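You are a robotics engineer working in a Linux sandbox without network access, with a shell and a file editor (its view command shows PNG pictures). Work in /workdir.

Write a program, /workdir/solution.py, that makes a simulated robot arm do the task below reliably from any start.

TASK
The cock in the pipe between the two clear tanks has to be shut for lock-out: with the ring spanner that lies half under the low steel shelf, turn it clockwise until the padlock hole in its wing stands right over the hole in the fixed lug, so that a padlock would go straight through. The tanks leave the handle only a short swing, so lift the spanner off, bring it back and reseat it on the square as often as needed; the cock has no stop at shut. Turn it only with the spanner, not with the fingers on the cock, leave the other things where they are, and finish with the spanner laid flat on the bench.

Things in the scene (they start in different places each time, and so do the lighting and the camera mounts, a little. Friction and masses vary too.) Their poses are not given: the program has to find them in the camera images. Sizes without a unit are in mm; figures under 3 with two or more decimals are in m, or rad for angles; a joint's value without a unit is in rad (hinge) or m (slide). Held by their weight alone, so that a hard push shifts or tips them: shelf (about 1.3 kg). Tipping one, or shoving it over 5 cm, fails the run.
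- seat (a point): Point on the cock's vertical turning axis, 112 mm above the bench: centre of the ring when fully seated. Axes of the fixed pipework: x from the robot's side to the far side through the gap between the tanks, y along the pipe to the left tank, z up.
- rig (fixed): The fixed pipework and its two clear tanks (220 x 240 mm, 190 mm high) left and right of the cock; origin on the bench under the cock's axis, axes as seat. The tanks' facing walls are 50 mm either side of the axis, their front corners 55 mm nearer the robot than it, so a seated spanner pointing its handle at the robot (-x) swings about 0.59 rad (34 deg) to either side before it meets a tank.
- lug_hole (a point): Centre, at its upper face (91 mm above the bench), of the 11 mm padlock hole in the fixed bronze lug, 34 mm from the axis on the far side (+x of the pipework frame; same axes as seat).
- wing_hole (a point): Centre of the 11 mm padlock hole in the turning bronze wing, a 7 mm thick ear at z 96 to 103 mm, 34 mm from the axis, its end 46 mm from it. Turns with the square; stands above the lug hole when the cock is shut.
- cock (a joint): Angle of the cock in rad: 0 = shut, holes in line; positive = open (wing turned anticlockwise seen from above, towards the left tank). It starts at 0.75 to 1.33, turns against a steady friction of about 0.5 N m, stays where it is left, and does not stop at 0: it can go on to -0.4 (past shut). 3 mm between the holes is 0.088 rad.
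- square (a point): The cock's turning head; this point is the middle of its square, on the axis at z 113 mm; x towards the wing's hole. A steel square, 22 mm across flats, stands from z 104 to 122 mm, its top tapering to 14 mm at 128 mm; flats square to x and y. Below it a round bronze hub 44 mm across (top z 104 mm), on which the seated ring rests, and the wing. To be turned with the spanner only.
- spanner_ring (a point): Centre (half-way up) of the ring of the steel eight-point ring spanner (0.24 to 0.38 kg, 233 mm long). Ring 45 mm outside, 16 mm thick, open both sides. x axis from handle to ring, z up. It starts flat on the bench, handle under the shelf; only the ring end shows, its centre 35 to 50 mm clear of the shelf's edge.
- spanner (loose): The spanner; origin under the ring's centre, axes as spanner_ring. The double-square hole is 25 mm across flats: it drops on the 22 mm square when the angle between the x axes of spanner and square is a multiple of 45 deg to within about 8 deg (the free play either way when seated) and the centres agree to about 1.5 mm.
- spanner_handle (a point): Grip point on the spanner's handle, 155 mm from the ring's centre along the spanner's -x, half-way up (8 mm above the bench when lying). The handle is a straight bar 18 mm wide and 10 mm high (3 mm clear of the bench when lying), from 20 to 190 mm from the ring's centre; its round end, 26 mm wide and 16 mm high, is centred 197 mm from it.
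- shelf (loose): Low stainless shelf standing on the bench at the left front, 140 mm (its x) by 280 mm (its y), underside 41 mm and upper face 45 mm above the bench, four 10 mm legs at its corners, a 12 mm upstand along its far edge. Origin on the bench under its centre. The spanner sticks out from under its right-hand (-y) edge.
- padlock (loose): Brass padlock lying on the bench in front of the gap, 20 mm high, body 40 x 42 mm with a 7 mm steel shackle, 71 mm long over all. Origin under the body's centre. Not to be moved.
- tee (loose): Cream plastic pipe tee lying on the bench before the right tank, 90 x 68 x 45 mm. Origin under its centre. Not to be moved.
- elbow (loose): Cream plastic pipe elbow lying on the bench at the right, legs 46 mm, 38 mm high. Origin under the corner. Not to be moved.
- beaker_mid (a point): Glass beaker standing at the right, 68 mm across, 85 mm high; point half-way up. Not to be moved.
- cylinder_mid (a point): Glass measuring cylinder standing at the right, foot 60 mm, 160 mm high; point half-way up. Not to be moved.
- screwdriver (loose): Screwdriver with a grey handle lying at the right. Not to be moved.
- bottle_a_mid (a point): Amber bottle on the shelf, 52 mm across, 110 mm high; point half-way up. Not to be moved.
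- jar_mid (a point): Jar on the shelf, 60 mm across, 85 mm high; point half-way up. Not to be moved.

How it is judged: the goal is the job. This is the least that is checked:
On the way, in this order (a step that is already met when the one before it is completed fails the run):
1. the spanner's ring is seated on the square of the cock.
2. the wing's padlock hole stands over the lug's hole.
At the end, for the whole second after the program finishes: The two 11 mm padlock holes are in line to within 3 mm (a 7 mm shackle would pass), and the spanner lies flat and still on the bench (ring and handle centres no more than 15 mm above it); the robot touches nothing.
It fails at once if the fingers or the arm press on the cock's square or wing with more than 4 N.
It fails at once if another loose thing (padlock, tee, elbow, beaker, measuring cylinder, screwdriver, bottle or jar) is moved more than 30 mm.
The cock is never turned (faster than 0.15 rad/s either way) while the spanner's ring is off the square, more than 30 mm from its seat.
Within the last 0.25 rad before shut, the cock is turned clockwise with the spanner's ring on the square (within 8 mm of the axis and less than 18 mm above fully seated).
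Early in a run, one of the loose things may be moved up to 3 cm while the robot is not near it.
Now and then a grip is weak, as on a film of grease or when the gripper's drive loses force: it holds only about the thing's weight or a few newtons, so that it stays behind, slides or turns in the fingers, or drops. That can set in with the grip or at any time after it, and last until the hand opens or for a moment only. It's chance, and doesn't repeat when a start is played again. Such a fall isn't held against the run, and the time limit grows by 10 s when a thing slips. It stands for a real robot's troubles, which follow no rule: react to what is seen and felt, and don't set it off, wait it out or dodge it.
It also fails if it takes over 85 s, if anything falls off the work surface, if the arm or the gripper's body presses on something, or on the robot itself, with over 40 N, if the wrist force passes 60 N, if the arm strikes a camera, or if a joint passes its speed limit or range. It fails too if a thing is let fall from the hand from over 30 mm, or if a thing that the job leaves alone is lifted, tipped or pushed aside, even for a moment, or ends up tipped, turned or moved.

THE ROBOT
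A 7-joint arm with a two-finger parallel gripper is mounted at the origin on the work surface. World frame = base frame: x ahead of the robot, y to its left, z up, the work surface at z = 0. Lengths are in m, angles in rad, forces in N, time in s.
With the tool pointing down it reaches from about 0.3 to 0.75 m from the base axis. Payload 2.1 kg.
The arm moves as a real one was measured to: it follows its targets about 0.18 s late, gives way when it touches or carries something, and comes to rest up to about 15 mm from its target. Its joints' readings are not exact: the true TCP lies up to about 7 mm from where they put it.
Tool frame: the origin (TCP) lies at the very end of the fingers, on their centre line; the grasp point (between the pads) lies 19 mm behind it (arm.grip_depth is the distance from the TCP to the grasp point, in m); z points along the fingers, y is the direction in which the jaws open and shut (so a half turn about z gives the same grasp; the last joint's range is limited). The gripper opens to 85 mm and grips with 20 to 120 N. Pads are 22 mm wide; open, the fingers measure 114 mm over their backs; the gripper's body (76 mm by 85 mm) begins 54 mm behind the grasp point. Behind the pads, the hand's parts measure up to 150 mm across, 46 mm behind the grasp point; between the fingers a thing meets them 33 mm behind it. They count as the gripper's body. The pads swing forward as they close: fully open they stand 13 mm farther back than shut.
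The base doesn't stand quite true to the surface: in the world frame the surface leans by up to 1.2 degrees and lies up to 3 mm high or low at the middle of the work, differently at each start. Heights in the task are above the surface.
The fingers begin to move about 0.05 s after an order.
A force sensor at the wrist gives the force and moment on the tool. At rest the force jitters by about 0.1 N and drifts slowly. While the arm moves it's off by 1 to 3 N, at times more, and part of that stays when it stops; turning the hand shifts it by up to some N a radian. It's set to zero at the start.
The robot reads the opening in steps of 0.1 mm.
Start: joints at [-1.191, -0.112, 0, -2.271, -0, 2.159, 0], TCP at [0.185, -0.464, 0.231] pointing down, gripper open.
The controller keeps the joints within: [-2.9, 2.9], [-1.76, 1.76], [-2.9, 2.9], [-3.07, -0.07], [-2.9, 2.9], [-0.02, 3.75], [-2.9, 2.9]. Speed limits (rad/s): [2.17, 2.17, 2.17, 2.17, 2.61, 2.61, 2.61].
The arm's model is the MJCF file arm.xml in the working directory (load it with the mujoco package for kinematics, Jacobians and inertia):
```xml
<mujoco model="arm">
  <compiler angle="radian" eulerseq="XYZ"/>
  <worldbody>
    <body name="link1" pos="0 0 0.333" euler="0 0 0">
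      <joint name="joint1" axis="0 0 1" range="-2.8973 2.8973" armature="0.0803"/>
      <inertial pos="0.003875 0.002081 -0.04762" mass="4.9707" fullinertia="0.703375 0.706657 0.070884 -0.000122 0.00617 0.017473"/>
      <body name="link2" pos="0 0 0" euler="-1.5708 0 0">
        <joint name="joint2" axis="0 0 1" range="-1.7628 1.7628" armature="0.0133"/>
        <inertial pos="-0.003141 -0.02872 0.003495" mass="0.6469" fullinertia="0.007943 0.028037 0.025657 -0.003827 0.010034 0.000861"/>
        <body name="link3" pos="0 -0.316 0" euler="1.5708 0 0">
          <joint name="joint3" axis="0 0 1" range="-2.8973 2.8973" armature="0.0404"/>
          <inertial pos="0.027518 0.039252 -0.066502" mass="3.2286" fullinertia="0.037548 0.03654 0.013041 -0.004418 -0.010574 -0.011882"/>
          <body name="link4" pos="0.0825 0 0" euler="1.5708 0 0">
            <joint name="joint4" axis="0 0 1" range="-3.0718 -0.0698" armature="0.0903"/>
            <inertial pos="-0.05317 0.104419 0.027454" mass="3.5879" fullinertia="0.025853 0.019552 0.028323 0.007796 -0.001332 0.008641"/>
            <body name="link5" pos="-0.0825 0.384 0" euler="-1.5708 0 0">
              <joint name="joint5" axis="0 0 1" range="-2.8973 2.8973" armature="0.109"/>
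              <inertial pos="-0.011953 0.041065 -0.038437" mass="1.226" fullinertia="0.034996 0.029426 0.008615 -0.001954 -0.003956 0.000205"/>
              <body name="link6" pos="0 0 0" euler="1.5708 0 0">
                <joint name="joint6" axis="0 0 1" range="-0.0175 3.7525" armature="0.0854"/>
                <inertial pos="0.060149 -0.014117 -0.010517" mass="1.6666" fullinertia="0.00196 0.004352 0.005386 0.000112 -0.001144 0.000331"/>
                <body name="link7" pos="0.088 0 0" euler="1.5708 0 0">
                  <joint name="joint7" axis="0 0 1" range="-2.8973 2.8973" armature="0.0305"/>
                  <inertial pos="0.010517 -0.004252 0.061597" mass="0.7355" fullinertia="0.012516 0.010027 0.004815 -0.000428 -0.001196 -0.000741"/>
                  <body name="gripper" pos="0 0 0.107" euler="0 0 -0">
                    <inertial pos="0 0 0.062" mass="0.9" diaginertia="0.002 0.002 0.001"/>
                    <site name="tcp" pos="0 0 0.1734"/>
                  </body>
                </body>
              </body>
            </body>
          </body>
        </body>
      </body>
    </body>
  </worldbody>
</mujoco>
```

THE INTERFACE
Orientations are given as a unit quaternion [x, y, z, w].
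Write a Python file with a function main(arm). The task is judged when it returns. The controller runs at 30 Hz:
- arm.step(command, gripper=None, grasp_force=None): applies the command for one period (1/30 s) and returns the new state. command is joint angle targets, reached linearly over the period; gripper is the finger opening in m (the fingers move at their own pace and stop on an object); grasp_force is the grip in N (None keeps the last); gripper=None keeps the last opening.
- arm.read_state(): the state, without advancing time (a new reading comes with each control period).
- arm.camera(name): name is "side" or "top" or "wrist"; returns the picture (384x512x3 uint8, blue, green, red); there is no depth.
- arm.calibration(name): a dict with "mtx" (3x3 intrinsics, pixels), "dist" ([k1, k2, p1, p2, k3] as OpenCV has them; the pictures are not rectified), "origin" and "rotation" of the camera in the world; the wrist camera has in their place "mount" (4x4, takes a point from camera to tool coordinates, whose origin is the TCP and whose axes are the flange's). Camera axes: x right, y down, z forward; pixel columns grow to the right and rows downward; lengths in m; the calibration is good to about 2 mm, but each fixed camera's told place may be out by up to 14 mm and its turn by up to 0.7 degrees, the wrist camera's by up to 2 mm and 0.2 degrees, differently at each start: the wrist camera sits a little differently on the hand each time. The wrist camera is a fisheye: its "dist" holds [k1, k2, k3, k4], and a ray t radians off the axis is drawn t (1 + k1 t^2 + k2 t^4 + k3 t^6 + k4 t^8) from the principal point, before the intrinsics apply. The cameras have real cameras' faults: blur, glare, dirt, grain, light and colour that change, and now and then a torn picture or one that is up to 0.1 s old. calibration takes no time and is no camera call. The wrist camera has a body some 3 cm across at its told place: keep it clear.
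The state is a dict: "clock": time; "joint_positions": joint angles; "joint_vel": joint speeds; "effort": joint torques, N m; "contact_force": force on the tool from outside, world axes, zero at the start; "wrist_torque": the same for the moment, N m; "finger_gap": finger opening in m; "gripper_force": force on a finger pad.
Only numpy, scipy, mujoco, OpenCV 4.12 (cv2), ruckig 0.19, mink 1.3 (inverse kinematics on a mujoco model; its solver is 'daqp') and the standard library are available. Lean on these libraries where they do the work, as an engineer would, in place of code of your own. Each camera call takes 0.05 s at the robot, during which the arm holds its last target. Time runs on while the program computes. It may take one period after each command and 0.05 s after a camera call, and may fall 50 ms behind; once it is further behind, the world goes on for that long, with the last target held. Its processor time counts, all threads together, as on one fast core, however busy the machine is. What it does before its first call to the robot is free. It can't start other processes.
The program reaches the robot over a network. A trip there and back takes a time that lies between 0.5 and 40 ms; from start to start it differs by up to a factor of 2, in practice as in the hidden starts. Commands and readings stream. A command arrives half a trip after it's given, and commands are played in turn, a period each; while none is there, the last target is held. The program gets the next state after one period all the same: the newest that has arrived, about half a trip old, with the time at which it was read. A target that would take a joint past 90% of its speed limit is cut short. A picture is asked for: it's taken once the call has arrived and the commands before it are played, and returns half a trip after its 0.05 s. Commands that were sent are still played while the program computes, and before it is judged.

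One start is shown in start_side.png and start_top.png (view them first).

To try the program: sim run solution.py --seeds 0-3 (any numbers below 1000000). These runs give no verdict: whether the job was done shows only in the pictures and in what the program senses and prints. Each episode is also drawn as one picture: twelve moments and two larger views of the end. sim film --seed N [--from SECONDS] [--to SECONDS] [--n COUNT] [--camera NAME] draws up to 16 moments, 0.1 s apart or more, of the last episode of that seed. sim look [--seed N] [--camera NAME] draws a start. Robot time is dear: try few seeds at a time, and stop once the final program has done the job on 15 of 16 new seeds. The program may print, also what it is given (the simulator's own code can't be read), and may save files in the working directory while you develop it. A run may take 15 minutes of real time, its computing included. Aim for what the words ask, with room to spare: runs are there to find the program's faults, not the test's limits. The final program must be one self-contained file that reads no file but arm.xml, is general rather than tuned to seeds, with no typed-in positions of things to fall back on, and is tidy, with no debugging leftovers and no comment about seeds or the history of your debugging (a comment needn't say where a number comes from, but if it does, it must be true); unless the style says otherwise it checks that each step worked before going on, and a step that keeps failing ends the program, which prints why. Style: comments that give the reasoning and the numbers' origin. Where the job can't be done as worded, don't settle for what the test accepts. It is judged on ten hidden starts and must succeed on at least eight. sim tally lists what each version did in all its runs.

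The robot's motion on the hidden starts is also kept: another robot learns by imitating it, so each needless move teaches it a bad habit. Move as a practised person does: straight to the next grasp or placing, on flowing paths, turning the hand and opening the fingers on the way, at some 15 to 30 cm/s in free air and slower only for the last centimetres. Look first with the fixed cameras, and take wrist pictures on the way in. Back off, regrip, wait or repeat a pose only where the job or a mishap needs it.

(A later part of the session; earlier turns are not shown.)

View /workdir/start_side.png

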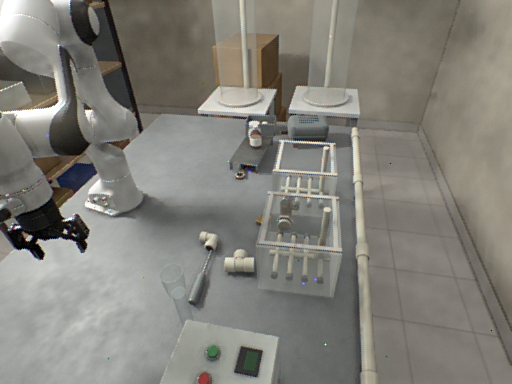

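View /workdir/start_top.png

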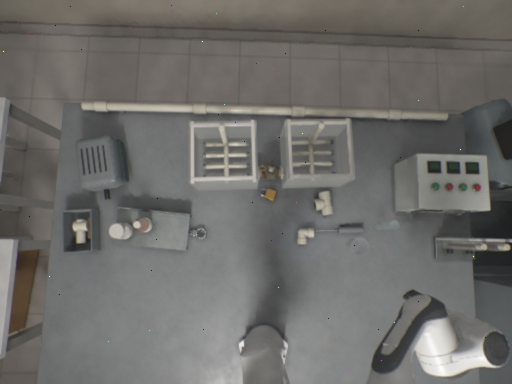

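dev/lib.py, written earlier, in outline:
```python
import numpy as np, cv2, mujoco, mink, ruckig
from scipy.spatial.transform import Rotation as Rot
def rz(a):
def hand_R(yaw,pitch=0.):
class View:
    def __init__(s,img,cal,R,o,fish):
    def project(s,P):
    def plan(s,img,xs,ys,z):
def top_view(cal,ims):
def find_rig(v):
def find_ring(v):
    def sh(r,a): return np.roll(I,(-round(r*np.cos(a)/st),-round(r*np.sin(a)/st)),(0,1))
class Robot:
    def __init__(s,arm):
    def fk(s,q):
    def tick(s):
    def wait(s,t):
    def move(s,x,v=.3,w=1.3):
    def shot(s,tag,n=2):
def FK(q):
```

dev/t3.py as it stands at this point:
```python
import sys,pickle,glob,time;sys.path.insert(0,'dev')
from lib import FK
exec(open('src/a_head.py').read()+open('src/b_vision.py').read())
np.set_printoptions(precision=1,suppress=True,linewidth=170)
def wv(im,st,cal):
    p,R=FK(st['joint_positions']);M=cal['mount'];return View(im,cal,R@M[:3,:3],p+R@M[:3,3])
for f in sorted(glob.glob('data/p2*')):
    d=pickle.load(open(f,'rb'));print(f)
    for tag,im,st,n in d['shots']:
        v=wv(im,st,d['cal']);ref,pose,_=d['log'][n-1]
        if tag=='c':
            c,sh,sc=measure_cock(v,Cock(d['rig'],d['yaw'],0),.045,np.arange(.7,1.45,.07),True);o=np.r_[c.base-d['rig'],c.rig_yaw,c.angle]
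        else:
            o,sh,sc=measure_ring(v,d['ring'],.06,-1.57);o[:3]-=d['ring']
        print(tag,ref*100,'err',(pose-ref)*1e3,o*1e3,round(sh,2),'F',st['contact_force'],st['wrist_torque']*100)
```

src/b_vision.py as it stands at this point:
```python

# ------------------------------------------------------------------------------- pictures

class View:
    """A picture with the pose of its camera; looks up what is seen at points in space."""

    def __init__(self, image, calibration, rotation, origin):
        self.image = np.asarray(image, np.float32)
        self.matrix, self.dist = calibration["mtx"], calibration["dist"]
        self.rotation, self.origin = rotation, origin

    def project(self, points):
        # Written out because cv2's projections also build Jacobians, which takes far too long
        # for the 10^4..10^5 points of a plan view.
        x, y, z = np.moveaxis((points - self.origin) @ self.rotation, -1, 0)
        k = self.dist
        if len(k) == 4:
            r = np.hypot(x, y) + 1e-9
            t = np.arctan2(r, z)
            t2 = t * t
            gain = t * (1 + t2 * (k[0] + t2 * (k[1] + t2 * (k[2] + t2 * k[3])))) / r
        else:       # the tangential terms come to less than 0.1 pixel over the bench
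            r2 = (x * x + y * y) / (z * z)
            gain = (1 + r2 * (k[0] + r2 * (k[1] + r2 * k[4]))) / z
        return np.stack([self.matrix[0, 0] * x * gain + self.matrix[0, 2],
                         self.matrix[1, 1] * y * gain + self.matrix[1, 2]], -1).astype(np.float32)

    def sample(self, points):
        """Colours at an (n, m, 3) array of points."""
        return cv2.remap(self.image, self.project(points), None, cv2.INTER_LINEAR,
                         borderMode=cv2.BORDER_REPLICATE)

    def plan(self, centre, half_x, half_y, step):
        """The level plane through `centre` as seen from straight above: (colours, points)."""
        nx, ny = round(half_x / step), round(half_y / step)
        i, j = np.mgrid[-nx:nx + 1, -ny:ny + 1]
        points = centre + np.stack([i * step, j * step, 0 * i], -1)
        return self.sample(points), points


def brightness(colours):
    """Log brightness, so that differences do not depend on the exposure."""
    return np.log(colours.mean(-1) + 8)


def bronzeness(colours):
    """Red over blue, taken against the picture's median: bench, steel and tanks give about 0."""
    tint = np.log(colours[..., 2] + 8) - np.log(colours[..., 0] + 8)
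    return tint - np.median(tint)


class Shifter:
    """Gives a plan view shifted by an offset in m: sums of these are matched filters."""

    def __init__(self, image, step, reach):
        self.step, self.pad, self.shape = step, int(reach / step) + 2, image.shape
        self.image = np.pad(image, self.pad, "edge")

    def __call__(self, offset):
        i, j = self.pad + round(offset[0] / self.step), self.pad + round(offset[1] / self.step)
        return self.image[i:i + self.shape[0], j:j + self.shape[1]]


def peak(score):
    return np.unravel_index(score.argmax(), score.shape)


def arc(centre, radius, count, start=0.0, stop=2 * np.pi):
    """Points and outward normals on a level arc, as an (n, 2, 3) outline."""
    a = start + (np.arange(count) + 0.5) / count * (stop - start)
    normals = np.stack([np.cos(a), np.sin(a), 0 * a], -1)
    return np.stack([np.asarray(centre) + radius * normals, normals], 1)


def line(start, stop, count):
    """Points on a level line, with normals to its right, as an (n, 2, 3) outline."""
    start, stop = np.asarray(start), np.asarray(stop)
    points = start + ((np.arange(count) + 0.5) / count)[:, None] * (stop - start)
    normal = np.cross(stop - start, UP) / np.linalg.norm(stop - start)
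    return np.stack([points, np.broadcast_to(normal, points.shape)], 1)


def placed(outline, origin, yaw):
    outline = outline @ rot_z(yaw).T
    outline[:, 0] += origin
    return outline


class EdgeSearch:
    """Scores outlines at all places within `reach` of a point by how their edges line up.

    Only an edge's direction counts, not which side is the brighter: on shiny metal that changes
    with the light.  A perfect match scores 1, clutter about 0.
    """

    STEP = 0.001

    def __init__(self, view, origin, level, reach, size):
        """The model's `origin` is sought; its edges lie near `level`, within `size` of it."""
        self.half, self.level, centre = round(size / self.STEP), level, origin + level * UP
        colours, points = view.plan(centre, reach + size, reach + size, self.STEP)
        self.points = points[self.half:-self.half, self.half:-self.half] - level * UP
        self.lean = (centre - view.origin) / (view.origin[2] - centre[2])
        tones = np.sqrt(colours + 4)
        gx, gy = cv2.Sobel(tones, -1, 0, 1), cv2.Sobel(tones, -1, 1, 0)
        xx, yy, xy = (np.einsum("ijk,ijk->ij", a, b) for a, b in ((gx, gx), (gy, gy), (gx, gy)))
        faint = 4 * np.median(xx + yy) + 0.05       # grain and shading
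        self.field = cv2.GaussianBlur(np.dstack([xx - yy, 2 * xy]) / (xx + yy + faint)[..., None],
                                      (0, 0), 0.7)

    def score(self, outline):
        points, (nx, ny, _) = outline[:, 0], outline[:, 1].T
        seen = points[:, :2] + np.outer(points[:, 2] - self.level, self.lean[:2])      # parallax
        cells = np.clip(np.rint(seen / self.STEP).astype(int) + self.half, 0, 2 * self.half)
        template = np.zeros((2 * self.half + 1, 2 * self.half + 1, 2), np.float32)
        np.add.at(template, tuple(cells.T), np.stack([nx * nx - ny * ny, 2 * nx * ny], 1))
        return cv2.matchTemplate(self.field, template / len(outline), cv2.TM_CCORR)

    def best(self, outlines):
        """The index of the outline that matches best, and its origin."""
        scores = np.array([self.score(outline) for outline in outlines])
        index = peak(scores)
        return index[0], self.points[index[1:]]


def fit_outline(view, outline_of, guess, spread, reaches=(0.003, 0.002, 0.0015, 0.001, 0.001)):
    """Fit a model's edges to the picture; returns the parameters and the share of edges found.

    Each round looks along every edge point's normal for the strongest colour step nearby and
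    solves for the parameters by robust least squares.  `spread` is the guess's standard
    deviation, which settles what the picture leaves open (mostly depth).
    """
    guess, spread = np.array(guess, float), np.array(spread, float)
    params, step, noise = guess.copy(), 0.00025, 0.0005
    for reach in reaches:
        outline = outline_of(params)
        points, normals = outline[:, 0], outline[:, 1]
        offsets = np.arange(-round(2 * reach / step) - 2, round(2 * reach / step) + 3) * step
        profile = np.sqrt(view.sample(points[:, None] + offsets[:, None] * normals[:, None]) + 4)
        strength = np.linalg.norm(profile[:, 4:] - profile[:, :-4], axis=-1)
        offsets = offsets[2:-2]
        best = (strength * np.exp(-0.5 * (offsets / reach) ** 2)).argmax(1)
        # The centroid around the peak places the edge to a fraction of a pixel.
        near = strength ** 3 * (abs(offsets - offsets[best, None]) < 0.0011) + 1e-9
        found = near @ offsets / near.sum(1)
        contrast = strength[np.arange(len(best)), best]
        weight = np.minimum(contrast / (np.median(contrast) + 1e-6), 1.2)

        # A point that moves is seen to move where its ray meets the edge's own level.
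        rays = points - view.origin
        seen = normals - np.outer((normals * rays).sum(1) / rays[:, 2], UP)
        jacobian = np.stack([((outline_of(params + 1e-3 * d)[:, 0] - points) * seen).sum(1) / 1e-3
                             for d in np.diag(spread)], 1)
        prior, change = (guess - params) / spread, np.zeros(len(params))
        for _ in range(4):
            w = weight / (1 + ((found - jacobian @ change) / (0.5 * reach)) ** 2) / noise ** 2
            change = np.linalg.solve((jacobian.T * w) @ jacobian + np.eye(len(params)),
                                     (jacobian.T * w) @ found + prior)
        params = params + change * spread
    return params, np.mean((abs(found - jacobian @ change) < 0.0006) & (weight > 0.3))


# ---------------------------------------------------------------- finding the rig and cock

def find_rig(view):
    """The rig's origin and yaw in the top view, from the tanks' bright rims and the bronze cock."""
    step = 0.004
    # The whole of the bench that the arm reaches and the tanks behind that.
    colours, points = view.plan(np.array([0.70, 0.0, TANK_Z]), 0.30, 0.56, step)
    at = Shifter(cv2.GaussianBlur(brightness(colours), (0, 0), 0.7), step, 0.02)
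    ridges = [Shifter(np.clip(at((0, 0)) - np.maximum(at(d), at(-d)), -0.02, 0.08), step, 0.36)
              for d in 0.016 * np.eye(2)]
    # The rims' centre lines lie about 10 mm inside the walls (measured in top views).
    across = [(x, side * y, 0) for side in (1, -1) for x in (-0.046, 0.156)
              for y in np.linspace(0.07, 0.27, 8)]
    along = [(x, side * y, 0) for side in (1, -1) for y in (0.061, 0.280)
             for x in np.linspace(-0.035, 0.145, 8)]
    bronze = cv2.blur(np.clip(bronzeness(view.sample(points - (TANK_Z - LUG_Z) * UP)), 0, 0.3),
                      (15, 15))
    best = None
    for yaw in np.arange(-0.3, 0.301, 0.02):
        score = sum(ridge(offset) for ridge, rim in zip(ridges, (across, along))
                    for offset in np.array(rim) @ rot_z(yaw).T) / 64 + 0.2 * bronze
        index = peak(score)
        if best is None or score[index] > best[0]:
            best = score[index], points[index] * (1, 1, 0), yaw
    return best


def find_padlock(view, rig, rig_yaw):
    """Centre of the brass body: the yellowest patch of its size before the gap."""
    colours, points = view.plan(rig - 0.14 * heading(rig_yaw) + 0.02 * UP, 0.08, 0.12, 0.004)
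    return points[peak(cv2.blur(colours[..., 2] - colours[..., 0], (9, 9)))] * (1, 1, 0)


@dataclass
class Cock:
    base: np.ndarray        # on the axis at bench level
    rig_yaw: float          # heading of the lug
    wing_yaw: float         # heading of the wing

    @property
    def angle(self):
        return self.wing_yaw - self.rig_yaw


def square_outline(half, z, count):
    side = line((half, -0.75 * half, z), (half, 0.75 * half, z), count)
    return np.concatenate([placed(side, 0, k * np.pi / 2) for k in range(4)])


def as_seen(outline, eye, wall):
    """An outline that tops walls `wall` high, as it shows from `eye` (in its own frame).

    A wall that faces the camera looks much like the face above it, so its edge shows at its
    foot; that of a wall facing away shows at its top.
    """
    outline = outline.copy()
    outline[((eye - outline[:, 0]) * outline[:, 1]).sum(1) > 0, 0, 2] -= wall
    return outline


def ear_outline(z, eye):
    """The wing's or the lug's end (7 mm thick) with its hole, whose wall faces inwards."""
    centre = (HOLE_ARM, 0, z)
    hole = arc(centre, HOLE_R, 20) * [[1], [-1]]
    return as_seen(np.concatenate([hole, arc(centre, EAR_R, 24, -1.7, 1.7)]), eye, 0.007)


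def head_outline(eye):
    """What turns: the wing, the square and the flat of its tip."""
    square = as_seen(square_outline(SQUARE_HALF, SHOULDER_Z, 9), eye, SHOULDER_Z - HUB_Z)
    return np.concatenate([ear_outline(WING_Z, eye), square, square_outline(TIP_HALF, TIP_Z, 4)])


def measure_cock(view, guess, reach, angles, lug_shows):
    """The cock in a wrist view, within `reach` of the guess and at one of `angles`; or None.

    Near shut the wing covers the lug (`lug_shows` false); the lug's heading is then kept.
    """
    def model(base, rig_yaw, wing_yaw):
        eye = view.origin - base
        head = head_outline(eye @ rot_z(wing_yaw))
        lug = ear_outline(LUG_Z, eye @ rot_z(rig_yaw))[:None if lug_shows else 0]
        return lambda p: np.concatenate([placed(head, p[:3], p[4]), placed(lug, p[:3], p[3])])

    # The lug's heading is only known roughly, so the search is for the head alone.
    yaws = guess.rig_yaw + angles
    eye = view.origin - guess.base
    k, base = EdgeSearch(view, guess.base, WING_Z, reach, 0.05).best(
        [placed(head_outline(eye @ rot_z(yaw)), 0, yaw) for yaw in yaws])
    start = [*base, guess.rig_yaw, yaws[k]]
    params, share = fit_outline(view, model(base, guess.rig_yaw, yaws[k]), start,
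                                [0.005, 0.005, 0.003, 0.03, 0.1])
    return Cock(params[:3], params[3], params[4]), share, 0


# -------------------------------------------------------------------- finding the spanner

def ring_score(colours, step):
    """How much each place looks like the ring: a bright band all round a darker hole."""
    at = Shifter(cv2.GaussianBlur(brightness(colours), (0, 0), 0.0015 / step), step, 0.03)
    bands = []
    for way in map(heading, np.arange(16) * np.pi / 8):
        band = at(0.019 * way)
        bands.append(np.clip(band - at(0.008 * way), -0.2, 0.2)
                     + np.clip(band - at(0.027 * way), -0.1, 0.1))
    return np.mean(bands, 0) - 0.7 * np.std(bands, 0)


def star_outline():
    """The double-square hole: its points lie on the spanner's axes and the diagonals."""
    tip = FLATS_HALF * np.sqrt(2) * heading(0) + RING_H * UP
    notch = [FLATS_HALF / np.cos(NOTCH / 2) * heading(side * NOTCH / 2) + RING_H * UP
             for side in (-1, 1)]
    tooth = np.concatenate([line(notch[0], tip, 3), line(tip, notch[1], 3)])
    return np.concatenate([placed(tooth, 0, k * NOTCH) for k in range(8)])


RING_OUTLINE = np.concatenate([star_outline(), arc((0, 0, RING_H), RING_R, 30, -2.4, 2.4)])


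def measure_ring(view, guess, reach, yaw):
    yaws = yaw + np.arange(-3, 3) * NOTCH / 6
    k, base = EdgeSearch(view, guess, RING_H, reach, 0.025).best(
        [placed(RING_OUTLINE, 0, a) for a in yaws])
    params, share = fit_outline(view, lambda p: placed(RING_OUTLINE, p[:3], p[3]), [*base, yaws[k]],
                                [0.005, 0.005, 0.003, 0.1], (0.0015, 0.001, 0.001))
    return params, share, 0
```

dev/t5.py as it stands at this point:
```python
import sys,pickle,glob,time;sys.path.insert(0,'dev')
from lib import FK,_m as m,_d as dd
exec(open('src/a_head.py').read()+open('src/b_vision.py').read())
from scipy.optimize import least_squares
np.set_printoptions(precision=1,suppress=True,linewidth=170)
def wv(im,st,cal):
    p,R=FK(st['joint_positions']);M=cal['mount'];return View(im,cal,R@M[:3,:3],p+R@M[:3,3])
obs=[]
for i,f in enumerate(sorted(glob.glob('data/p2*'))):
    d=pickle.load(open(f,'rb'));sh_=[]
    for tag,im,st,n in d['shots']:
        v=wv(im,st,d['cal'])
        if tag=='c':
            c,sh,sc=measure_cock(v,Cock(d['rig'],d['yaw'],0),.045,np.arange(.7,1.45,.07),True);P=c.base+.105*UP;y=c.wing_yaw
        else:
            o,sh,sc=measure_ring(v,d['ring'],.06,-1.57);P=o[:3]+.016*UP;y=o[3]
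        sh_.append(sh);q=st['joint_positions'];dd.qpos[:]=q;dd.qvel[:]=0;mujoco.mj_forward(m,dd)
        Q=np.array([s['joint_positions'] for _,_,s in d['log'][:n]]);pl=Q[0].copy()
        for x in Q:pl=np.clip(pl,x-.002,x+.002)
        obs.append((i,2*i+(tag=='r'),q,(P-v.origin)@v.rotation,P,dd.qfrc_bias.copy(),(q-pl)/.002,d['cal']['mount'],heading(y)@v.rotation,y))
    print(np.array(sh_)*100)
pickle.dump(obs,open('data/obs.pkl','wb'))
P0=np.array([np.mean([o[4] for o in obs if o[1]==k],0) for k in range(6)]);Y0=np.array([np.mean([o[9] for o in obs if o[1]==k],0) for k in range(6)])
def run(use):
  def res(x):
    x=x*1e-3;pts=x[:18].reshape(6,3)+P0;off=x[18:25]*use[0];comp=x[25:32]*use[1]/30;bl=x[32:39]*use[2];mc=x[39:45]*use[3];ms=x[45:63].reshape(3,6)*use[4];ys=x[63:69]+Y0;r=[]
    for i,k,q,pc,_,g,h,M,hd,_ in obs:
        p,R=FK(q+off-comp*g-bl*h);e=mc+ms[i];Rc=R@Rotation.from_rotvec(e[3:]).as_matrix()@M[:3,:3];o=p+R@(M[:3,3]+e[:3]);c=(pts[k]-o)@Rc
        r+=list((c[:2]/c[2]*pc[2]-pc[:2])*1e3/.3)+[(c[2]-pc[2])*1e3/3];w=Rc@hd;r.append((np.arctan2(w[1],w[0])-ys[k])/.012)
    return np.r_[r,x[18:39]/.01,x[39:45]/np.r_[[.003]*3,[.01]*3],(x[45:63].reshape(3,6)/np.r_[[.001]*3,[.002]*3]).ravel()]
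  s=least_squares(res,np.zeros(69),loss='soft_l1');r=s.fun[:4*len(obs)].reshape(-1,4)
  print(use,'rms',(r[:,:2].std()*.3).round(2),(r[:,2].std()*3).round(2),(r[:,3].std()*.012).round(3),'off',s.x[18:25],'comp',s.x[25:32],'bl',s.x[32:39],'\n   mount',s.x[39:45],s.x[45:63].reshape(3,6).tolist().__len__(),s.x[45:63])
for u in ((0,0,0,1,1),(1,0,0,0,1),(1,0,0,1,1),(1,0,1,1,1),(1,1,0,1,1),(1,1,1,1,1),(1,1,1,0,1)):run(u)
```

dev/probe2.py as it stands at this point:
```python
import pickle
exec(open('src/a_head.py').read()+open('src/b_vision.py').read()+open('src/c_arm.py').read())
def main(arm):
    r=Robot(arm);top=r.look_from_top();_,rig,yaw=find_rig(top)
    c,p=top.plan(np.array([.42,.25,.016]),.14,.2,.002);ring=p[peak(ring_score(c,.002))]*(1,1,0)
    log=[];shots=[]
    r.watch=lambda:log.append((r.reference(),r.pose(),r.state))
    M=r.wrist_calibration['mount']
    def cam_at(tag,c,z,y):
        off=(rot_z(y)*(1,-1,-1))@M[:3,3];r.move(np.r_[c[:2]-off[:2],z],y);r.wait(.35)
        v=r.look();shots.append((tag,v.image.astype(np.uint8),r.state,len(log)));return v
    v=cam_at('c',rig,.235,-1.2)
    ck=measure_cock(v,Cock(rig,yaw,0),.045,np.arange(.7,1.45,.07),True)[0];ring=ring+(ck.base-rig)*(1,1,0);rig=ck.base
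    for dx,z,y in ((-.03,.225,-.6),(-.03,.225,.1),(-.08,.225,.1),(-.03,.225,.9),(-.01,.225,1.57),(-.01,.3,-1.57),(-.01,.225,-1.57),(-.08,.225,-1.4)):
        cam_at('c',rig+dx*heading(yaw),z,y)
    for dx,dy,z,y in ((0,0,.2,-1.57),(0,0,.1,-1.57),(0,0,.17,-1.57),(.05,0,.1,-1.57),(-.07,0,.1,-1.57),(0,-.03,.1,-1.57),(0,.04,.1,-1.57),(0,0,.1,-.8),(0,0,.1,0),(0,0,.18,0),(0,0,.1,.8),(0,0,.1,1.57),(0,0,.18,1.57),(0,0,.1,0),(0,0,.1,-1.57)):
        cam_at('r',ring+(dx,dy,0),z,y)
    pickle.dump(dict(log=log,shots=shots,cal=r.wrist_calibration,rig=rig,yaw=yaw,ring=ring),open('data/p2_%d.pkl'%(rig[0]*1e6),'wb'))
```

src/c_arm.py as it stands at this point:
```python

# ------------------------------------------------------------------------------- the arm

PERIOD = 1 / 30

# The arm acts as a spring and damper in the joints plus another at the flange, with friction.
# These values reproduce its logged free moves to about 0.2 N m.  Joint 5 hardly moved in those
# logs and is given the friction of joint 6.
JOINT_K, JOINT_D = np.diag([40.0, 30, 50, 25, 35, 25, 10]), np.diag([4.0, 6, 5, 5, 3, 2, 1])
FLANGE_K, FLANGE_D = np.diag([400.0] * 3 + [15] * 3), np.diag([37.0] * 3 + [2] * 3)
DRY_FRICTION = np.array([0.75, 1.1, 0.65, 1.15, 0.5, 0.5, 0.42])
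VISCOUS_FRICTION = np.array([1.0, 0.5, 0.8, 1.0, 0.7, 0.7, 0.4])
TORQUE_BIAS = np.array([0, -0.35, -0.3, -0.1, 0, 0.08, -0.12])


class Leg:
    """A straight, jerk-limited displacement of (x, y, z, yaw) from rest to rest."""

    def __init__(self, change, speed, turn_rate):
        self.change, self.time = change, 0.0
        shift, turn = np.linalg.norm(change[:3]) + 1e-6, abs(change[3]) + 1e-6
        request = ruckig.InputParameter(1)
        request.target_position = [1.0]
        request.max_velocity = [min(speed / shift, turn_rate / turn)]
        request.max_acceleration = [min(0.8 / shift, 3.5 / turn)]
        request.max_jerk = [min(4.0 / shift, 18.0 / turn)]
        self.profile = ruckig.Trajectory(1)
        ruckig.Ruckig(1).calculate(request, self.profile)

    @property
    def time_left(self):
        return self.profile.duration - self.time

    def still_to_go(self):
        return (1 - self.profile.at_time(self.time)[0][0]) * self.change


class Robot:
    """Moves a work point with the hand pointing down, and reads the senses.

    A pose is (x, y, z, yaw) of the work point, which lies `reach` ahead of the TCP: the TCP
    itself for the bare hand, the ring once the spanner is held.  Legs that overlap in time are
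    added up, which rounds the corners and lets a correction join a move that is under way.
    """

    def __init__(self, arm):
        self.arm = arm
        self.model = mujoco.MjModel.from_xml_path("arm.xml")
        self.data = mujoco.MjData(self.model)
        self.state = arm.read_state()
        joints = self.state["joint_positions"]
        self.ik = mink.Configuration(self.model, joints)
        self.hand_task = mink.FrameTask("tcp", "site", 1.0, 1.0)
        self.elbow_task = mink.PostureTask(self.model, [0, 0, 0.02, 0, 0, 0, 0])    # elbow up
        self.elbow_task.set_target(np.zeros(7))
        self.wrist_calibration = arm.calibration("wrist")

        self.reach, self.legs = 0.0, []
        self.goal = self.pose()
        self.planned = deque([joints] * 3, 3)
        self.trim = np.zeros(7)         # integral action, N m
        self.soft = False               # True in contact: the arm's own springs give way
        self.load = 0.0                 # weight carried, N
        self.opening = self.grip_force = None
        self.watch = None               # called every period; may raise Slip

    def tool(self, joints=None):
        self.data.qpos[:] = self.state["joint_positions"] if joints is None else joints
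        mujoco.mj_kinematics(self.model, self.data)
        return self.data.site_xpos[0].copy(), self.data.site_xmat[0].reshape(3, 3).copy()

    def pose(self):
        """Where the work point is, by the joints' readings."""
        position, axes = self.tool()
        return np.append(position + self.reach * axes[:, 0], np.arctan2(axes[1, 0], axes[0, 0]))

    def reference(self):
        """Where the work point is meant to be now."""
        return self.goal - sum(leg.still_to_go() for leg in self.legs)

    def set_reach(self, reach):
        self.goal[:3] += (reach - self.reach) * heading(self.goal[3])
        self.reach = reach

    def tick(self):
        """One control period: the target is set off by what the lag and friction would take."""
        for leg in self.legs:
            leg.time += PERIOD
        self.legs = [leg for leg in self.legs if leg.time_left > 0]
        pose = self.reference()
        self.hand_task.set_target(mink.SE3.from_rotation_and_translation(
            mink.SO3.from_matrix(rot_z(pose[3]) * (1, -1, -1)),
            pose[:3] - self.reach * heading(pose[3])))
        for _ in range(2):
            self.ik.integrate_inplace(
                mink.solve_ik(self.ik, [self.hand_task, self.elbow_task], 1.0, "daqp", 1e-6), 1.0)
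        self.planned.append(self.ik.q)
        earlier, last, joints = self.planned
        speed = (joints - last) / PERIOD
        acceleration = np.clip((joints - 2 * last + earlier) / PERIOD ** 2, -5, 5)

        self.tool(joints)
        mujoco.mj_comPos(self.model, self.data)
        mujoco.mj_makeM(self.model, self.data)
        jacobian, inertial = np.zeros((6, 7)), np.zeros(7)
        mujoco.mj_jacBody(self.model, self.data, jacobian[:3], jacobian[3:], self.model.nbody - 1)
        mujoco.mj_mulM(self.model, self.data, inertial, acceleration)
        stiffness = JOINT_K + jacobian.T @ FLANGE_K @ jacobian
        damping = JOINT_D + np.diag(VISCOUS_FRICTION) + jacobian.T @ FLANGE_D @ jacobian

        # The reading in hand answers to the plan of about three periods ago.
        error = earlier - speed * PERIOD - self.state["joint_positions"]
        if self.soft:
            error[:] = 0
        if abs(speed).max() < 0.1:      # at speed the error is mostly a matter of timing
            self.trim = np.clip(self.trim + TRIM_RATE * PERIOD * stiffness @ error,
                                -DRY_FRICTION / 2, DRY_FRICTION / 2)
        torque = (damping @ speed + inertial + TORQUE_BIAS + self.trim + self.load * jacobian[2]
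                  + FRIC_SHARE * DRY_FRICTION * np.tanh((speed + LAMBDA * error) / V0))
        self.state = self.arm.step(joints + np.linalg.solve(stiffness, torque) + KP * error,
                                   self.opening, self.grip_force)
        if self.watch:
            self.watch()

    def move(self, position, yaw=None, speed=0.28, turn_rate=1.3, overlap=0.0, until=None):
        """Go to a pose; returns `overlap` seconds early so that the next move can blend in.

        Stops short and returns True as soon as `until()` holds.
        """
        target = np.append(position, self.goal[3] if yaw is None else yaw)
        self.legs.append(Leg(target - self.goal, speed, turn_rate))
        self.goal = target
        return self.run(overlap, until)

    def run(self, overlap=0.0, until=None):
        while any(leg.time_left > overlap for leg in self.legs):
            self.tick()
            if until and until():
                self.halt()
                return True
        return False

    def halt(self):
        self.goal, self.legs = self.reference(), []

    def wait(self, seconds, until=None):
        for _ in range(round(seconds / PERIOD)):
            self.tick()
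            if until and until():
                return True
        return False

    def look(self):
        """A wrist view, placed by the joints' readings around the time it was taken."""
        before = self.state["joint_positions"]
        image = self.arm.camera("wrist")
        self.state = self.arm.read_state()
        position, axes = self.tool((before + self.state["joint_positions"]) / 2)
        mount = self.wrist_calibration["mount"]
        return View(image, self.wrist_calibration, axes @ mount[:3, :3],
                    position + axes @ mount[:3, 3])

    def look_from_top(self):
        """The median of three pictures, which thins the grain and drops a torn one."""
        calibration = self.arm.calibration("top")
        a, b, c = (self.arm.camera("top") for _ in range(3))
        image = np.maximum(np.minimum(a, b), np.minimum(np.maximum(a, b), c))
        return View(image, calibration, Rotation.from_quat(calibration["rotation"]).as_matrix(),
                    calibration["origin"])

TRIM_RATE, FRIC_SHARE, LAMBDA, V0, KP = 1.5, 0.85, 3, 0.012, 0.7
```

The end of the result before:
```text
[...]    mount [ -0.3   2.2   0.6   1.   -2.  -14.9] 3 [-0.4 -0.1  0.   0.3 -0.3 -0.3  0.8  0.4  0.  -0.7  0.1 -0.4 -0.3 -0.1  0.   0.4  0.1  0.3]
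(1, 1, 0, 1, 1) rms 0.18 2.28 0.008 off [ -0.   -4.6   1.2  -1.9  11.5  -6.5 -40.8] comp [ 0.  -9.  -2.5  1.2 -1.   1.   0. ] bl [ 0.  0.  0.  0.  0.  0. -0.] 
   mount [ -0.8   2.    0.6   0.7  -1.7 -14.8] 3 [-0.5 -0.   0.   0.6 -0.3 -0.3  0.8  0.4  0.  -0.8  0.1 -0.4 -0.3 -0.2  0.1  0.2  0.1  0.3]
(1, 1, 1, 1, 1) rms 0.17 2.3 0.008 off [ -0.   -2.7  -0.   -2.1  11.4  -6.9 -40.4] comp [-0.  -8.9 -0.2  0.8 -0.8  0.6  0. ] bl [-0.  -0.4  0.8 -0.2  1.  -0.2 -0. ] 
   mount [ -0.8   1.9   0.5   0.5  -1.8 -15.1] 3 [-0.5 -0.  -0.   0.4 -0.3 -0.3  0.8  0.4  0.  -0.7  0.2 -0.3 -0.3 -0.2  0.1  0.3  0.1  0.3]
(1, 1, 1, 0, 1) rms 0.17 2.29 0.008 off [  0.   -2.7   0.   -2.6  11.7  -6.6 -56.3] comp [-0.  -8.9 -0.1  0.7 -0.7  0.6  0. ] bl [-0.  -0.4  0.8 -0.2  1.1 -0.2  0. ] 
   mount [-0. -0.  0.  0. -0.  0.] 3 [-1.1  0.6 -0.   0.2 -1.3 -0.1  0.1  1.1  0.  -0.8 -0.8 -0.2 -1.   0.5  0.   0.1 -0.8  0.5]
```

```bash
cd /workdir; python - <<'E'
s=open('src/b_vision.py').read()
s=s.replace('''        self.field = cv2.GaussianBlur(np.dstack([xx - yy, 2 * xy]) / (xx + yy + faint)[..., None],
                                      (0, 0), 0.7)
''','''        field = np.array([cv2.GaussianBlur(f / (xx + yy + faint), (0, 0), 0.7)
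                          for f in (xx - yy, 2 * xy)], np.float32)
        self.shifted = np.lib.stride_tricks.sliding_window_view(field, self.points.shape[:2], (1, 2))
''')
a=s.index("        cells = np.clip(");b=s.index("    def best(")
s=s[:a]+'''        i, j = np.clip(np.rint(seen / self.STEP).astype(int) + self.half, 0, 2 * self.half).T
        doubled = np.array([nx * nx - ny * ny, 2 * nx * ny], np.float32)    # same for n and -n
        return np.tensordot(doubled, self.shifted[:, i, j]) / len(outline)

'''+s[b:]
open('src/b_vision.py','w').write(s)
E
cat src/a_head.py src/b_vision.py > dev/vis.py;OMP_NUM_THREADS=1 python dev/t2.py | tail -n +9 | sed 's/np.float64//g'|awk 'NR%2==0'|head -5
cat > dev/t6.py <<'E'
import sys,pickle,glob,time;sys.path.insert(0,'dev')
from lib import FK,_m as m,_d as dd
exec(open('src/a_head.py').read()+open('src/b_vision.py').read())
from scipy.optimize import least_squares
np.set_printoptions(precision=1,suppress=True,linewidth=170)
def wv(im,st,cal):
    p,R=FK(st['joint_positions']);M=cal['mount'];return View(im,cal,R@M[:3,:3],p+R@M[:3,3])
obs=pickle.load(open('data/obs.pkl','rb'));Z=[.105,.016]*3
for i,f in enumerate(sorted(glob.glob('data/p1*'))):
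    d=pickle.load(open(f,'rb'));Z.append(.016)
    for k in (4,6,8):
        _,im,st=d['shots'][k];v=wv(im,st,d['cal']);o,sh,sc=measure_ring(v,np.r_[d['ring'],0],.06,-1.57);P=o[:3]+.016*UP;y=o[3]
        q=st['joint_positions'];dd.qpos[:]=q;dd.qvel[:]=0;mujoco.mj_forward(m,dd)
        obs.append((3+i,6+i,q,(P-v.origin)@v.rotation,P,dd.qfrc_bias.copy(),0,d['cal']['mount'],heading(y)@v.rotation,y))
P0=np.array([np.mean([o[4] for o in obs if o[1]==k],0) for k in range(9)]);Y0=np.array([np.mean([o[9] for o in obs if o[1]==k],0) for k in range(9)])
for uc,sg in ((0,.01),(0,.02),(1,.01),(1,.02)):
  def res(x):
    x=x*1e-3;pts=x[:27].reshape(9,3)+P0;off=x[27:34];comp=x[34:41]*uc/30;ms=x[41:77].reshape(6,6);ys=x[77:]+Y0;r=[]
    for i,k,q,pc,_,g,h,M,hd,_ in obs:
        p,R=FK(q+off-comp*g);e=ms[i];Rc=R@Rotation.from_rotvec(e[3:]).as_matrix()@M[:3,:3];o=p+R@(M[:3,3]+e[:3]);c=(pts[k]-o)@Rc
        r+=list((c[:2]/c[2]*pc[2]-pc[:2])*1e3/.25)+[(c[2]-pc[2])*1e3/4];w=Rc@hd;r.append((np.arctan2(w[1],w[0])-ys[k])/.012)
    return np.r_[r,x[27:33]/sg,x[33]/.1,x[34:41]/.01,(ms/np.r_[[.001]*3,[.002]*3]).ravel(),(pts[:,2]-Z)/.003]
  s=least_squares(res,np.zeros(86));r=s.fun[:4*len(obs)].reshape(-1,4);x=s.x
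  print(uc,sg,'rms',(r[:,:2].std()*.25).round(2),'depth',r[:,2].mean()*4,'off',x[27:34],'comp',x[34:41],'\n z',x[2:27:3]+(P0[:,2]-Z)*1e3,'\n',x[41:77])
  print(' tcp',*[(FK(o[2]+x[27:34]*1e-3-x[34:41]*1e-3/30*o[5])[0]-FK(o[2])[0])*1e3 for o in (obs[0],obs[2],obs[10],obs[17])])
E
OMP_NUM_THREADS=1 python dev/t6.py
```

```text
(Cock(base=array([ 0.6548, -0.0584, -0.0025]), rig_yaw=(-0.12162578153612774), wing_yaw=(1.0002712740323403)), (0.7285714285714285), 0) 0.0628662109375
(Cock(base=array([ 0.6553, -0.0647, -0.0064]), rig_yaw=(-0.11723999833942839), wing_yaw=(1.0069593221807167)), (0.5357142857142857), 0) 0.03561663627624512
(array([ 0.4471,  0.2236, -0.001 , -1.6771]), (0.782051282051282), 0) 0.2107095718383789
(array([ 0.4442,  0.2243, -0.0003, -1.6837]), (0.8076923076923077), 0) 0.05711627006530762
(array([ 0.4424,  0.2305,  0.0005, -1.6779]), (0.9102564102564102), 0) 0.05777406692504883
0 0.01 rms 0.15 depth -2.9504961695611382 off [ -0.   -4.    2.3  -4.9  12.   -8.6 -56.9] comp [-0.  0.  0. -0.  0. -0.  0.] 
 z [ 4.4 -3.1 -2.4  1.3  3.8  1.   1.6  4.5  2.2] 
 [-0.6  0.8  0.2  0.4 -1.3 -0.1  0.7  1.2 -0.1 -1.2 -1.1 -0.2 -0.4  0.6  0.6  0.  -0.8  0.8 -1.9  0.9  0.2 -0.9 -1.4  0.3 -2.   0.9  0.5  0.2 -1.1  0.6 -1.5 -0.5  0.2
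  0.5 -0.9 -0. ]
 tcp [-2.9  4.8 -0.5] [-3.2  4.6 -0.3] [-4.7  0.4 -0.8] [-4.8  1.  -0.5]
0 0.02 rms 0.15 depth -2.9391918972061335 off [  0.   -4.3   2.4  -5.1  12.   -8.6 -57. ] comp [ 0. -0.  0.  0.  0.  0.  0.] 
 z [ 4.5 -3.  -2.3  1.3  3.9  1.1  1.6  4.6  2.3] 
 [-0.6  0.8  0.2  0.4 -1.3 -0.1  0.7  1.2 -0.1 -1.2 -1.1 -0.2 -0.4  0.6  0.6  0.  -0.8  0.8 -1.9  0.9  0.2 -0.9 -1.4  0.3 -2.   0.9  0.5  0.2 -1.   0.6 -1.5 -0.5  0.3
  0.5 -0.9 -0. ]
 tcp [-2.9  4.9 -0.3] [-3.2  4.7 -0.2] [-4.7  0.4 -0.7] [-4.8  1.  -0.4]
1 0.01 rms 0.15 depth -1.954534668613126 off [ -0.    6.8   2.3   2.2  12.   -4.2 -57.3] comp [ 0.  -7.3 -4.5  5.6 -1.7  1.8 -0. ] 
 z [ 4.4 -4.1 -1.9  0.2  4.3  0.1  1.4  4.6  2.2] 
 [-0.9  0.7  0.   0.6 -1.6 -0.1  0.4  1.1 -0.2 -1.1 -1.3 -0.2 -0.7  0.5  0.6 -0.  -1.1  0.8 -2.   0.9  0.2 -0.8 -1.6  0.3 -2.1  0.9  0.5  0.2 -1.2  0.6 -1.6 -0.6  0.2
  0.6 -1.   0. ]
 tcp [-0.8  4.4  0.8] [-1.1  4.4  1.4] [-2.7  1.2 -1.1] [-2.5  1.9 -0.1]
1 0.02 rms 0.15 depth -1.931133611235829 off [ -0.    7.8   2.4   2.8  12.1  -4.3 -57.4] comp [-0.  -7.6 -4.7  5.5 -1.5  1.6  0. ] 
 z [ 4.3 -4.2 -2.  -0.   4.2 -0.1  1.3  4.5  2.1] 
 [-0.9  0.7  0.   0.6 -1.6 -0.1  0.4  1.1 -0.2 -1.1 -1.3 -0.2 -0.7  0.5  0.6 -0.  -1.1  0.8 -2.   0.9  0.1 -0.8 -1.6  0.3 -2.1  0.9  0.5  0.2 -1.2  0.6 -1.6 -0.6  0.2
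  0.6 -1.   0. ]
 tcp [-0.6  4.4  0.6] [-0.9  4.5  1.3] [-2.6  1.3 -1.2] [-2.5  2.  -0.2]
```

```bash
cd /workdir; python - <<'E'
s=open('src/c_arm.py').read()
s=s.replace('''

class Leg:''','''
# True joint angles less the readings.  Fitted to 81 wrist views of the cock and the ring from
# different poses, which then agree to 0.15 mm; one set served for every scene tried.  Joint 7's
# alone would put the ring 8 mm off the square.
JOINT_OFFSETS = np.array([0, -0.004, 0.0023, -0.005, 0.012, -0.0086, -0.057])


class Leg:''')
s=s.replace('''        joints = self.state["joint_positions"]
''','''        joints = self.joints
''').replace('''    def tool(self, joints=None):
        self.data.qpos[:] = self.state["joint_positions"] if joints is None else joints
''','''    @property
    def joints(self):
        return self.state["joint_positions"] + JOINT_OFFSETS

    def tool(self, joints=None):
        self.data.qpos[:] = self.joints if joints is None else joints
''').replace('PERIOD - self.state["joint_positions"]','PERIOD - self.joints').replace('''self.arm.step(joints + np.linalg.solve(stiffness, torque) + KP * error,
                                   self.opening, self.grip_force)''','''self.arm.step(joints + np.linalg.solve(stiffness, torque) + KP * error - JOINT_OFFSETS,
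                                   self.opening, self.grip_force)''').replace('before = self.state["joint_positions"]','before = self.joints').replace('(before + self.state["joint_positions"])','(before + self.joints)')
open('src/c_arm.py','w').write(s)
E
cat > src/d_task.py <<'E'

def pad_setback(gap):
    return 0.0569 - np.sqrt(0.05715 ** 2 - (gap / 2 - 0.0051) ** 2)

GRIP_AT=0.14
def main(arm):
    r=Robot(arm);top=r.look_from_top();_,rig,ryaw=find_rig(top)
    c,p=top.plan(np.array([.42,.25,.016]),.14,.2,.002);ring=p[peak(ring_score(c,.002))]*(1,1,0)
    M=r.wrist_calibration['mount'];y=ryaw-.5;off=(rot_z(y)*(1,-1,-1))@M[:3,3]
    r.opening=.064
    r.move(np.r_[(rig-.02*heading(ryaw)-off)[:2],.23],y);r.wait(.1)
    cock,sh,_=measure_cock(r.look(),Cock(rig,ryaw,0),.04,np.arange(.7,1.45,.08),True);print(cock,sh)
    ring+=(cock.base-rig)*(1,1,0)
    r.move(ring+.23*UP,-np.pi/2,overlap=.55);r.move(ring+.06*UP,overlap=.45)
    o,sh,_=measure_ring(r.look(),ring,.05,-np.pi/2);print(o,sh)
    r.move(np.r_[o[:2],.025],o[3],overlap=.2)
    o,sh,_=measure_ring(r.look(),o[:3],.012,o[3]);print(o,sh)
    r.move(np.r_[o[:2],.012],o[3],speed=.06,overlap=.15)
    f0=r.state['contact_force'][2];mark('touch')
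    r.move(np.r_[o[:2],-.02],speed=.035,until=lambda:r.state['contact_force'][2]-f0>4)
    bench=r.pose()[2]+pad_setback(.064);print('bench',bench)
    r.opening,r.grip_force=0,60;r.move(np.r_[o[:2],bench+.001]);r.wait(.3);print(r.state['finger_gap'])
    mark('drag');r.move(r.goal[:3]+.205*heading(o[3])+.002*UP,speed=.2)
    r.opening=.064;r.wait(.3)
    o,sh,_=measure_ring(r.look(),np.r_[r.goal[:2],bench],.02,o[3]);print(o,sh)
    g=np.r_[(o[:3]-GRIP_AT*heading(o[3]))[:2],bench+.002]
    r.move(g+.006*UP,o[3],overlap=.5);r.opening=.04;r.look();r.run(.25);r.move(g)
    r.opening,r.grip_force=0,120;r.wait(.5);print(r.state['finger_gap'],r.pose()[2]-bench);r.look();mark('lift')
    r.set_reach(GRIP_AT);home=r.goal.copy();r.load=3
    seat=cock.base+(HUB_Z+.002)*UP;phi=min(cock.angle-NOTCH,.48)
    r.move(r.goal[:3]+.14*UP,overlap=.55);r.look()
    r.move(seat+.038*UP-.1*heading(cock.rig_yaw),cock.rig_yaw+phi,overlap=.6)
    r.move(seat+.038*UP);r.look()
    for end in (-.45,-PLAY):
        mark('seat');r.wait(.1);f0=r.state['contact_force'][2];r.soft=True
        r.move(seat-.012*UP,speed=.03,until=lambda:r.state['contact_force'][2]-f0>3);r.wait(.2)
        print('seat',(r.pose()[:3]-seat)*1e3);r.look();mark('turn')
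        if r.pose()[2]-seat[2]>.012:return
        r.move(r.pose()[:3]-.001*UP,cock.rig_yaw+end,turn_rate=.5);r.wait(.4);print('turned',(r.pose()[:3]-seat)*1e3,r.pose()[3]-cock.rig_yaw);r.look();mark('off')
        ang=r.pose()[3]-cock.rig_yaw+PLAY+NOTCH
        r.move(r.goal[:3],r.goal[3]+.12,overlap=.15)
        r.move(seat+.036*UP,speed=.1);r.soft=False;r.look()
        if end<-.3:r.move(r.goal[:3],cock.rig_yaw+min(ang,.48))
    mark('away')
    r.move(r.goal[:3]+.09*UP,overlap=.3);r.set_reach(0);y=cock.rig_yaw-1.3;off=(rot_z(y)*(1,-1,-1))@M[:3,3]
    r.move(np.r_[(cock.base-.1*heading(ryaw)-off)[:2],r.goal[2]],y);r.wait(.1)
    print(measure_cock(r.look(),cock,.015,np.arange(-.4,.7,.08),False))
    r.set_reach(GRIP_AT);r.move(home[:3]+.2*UP,home[3],overlap=.5);r.move(home[:3]+.015*UP,overlap=.1);f0=r.state['contact_force'][2];mark('lay')
    r.move(home[:3]-.01*UP,speed=.035,until=lambda:r.state['contact_force'][2]-f0>3);r.load=0;r.opening=.04;r.wait(.4);r.move(r.goal[:3]+.06*UP);r.look()
E
cat > dev/harness.py <<'E'
import pickle as _pk
LOG=dict(ticks=[],looks=[],marks=[],top=[])
def mark(t):LOG['marks'].append((len(LOG['ticks']),t))
_tick,_look,_top,_main=Robot.tick,Robot.look,Robot.look_from_top,main
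def _t(s):
    try:_tick(s)
    finally:LOG['ticks'].append((s.reference(),s.pose(),s.state,s.reach))
def _l(s,*a,**k):
    v=_look(s,*a,**k);LOG['looks'].append((len(LOG['ticks']),v.image.astype(np.uint8),v.rotation,v.origin,s.state));LOG['cal']=s.wrist_calibration;return v
def _p(s):
    v=_top(s);LOG['top'].append((v.image.astype(np.uint8),s.arm.calibration('top')));return v
Robot.tick,Robot.look,Robot.look_from_top=_t,_l,_p
def main(arm):
    n='data/r%s_%05d.pkl'%(TAG,arm.calibration('top')['origin'][0]*1e7%1e5);print(n);np.set_printoptions(precision=4,suppress=True,linewidth=170)
    try:_main(arm)
    finally:_pk.dump(LOG,open(n,'wb'))
E
cat > dev/build.sh <<'E'
cd /workdir; cat src/[a-d]_*.py > solution.py; (cat solution.py; echo "TAG='$1'"; cat dev/harness.py $2) > dev/run.py
E
sh dev/build.sh a; sim run dev/run.py --seeds 3-4
```

```text
seed 3: ran (33.26 s)
  peaks (forces smoothed over 0.04 s; joint_speed as a share of its limit): {'wrist_N': 15.66, 'joint_speed': 0.71}
  printed:
    data/ra_84540.pkl
    Cock(base=array([ 0.6346, -0.0581,  0.0017]), rig_yaw=np.float64(0.017525058712764694), wing_yaw=np.float64(0.8031801703647248)) 0.8
    [ 0.4333  0.2381 -0.0118 -1.5263] 0.7948717948717948
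    [ 0.4327  0.2368 -0.01   -1.5411] 0.7051282051282052
    bench -0.00027259938610734585
    0.043193999999999996
    [ 0.4378  0.034  -0.0047 -1.5099] 0.7948717948717948
    0.0138 0.003102242242056484
    seat [2.1059 0.5507 0.7956]
    turned [ 0.3715 -2.4385  1.7807] -0.4446086500645226
    seat [2.3678 0.201  1.0268]
    turned [ 1.0415 -2.1016  1.042 ] -0.1385586576798452
    (Cock(base=array([ 0.6353, -0.059 , -0.    ]), rig_yaw=np.float64(0.017525058712764694), wing_yaw=np.float64(0.07519066572594182)), np.float64(0.6979166666666666), 0)
seed 4: ran (33.45 s, 0.12 s of it while the program computed)
  peaks (forces smoothed over 0.04 s; joint_speed as a share of its limit): {'wrist_N': 18.96, 'joint_speed': 0.69}
  printed:
    data/ra_01551.pkl
    Cock(base=array([ 0.6898, -0.0077, -0.0006]), rig_yaw=np.float64(-0.09035086500402888), wing_yaw=np.float64(1.0179327377221061)) 0.7571428571428571
    [ 0.4467  0.2628 -0.0085 -1.5057] 0.8076923076923077
    [ 0.446   0.2623 -0.0038 -1.5056] 0.8076923076923077
    bench 0.006173148649910816
    0.043056
    [ 0.4599  0.0573  0.0022 -1.5134] 0.8076923076923077
    0.014076 0.002765587934578033
    seat [2.6741 1.006  5.4719]
    turned [ 0.2216 -1.7784  5.9212] -0.4410222684925258
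    seat [1.7528 0.7584 5.279 ]
    turned [ 0.5696 -1.6422  6.4228] -0.13630031356874273
    (Cock(base=array([ 0.6943, -0.0084, -0.008 ]), rig_yaw=np.float64(-0.09035086500402888), wing_yaw=np.float64(-0.0449562522546416)), np.float64(0.6770833333333334), 0)
seed 3 drawn, picture: /workdir/pics/film_17_3.png
seed 4 drawn, picture: /workdir/pics/film_17_4.png
2 run
```

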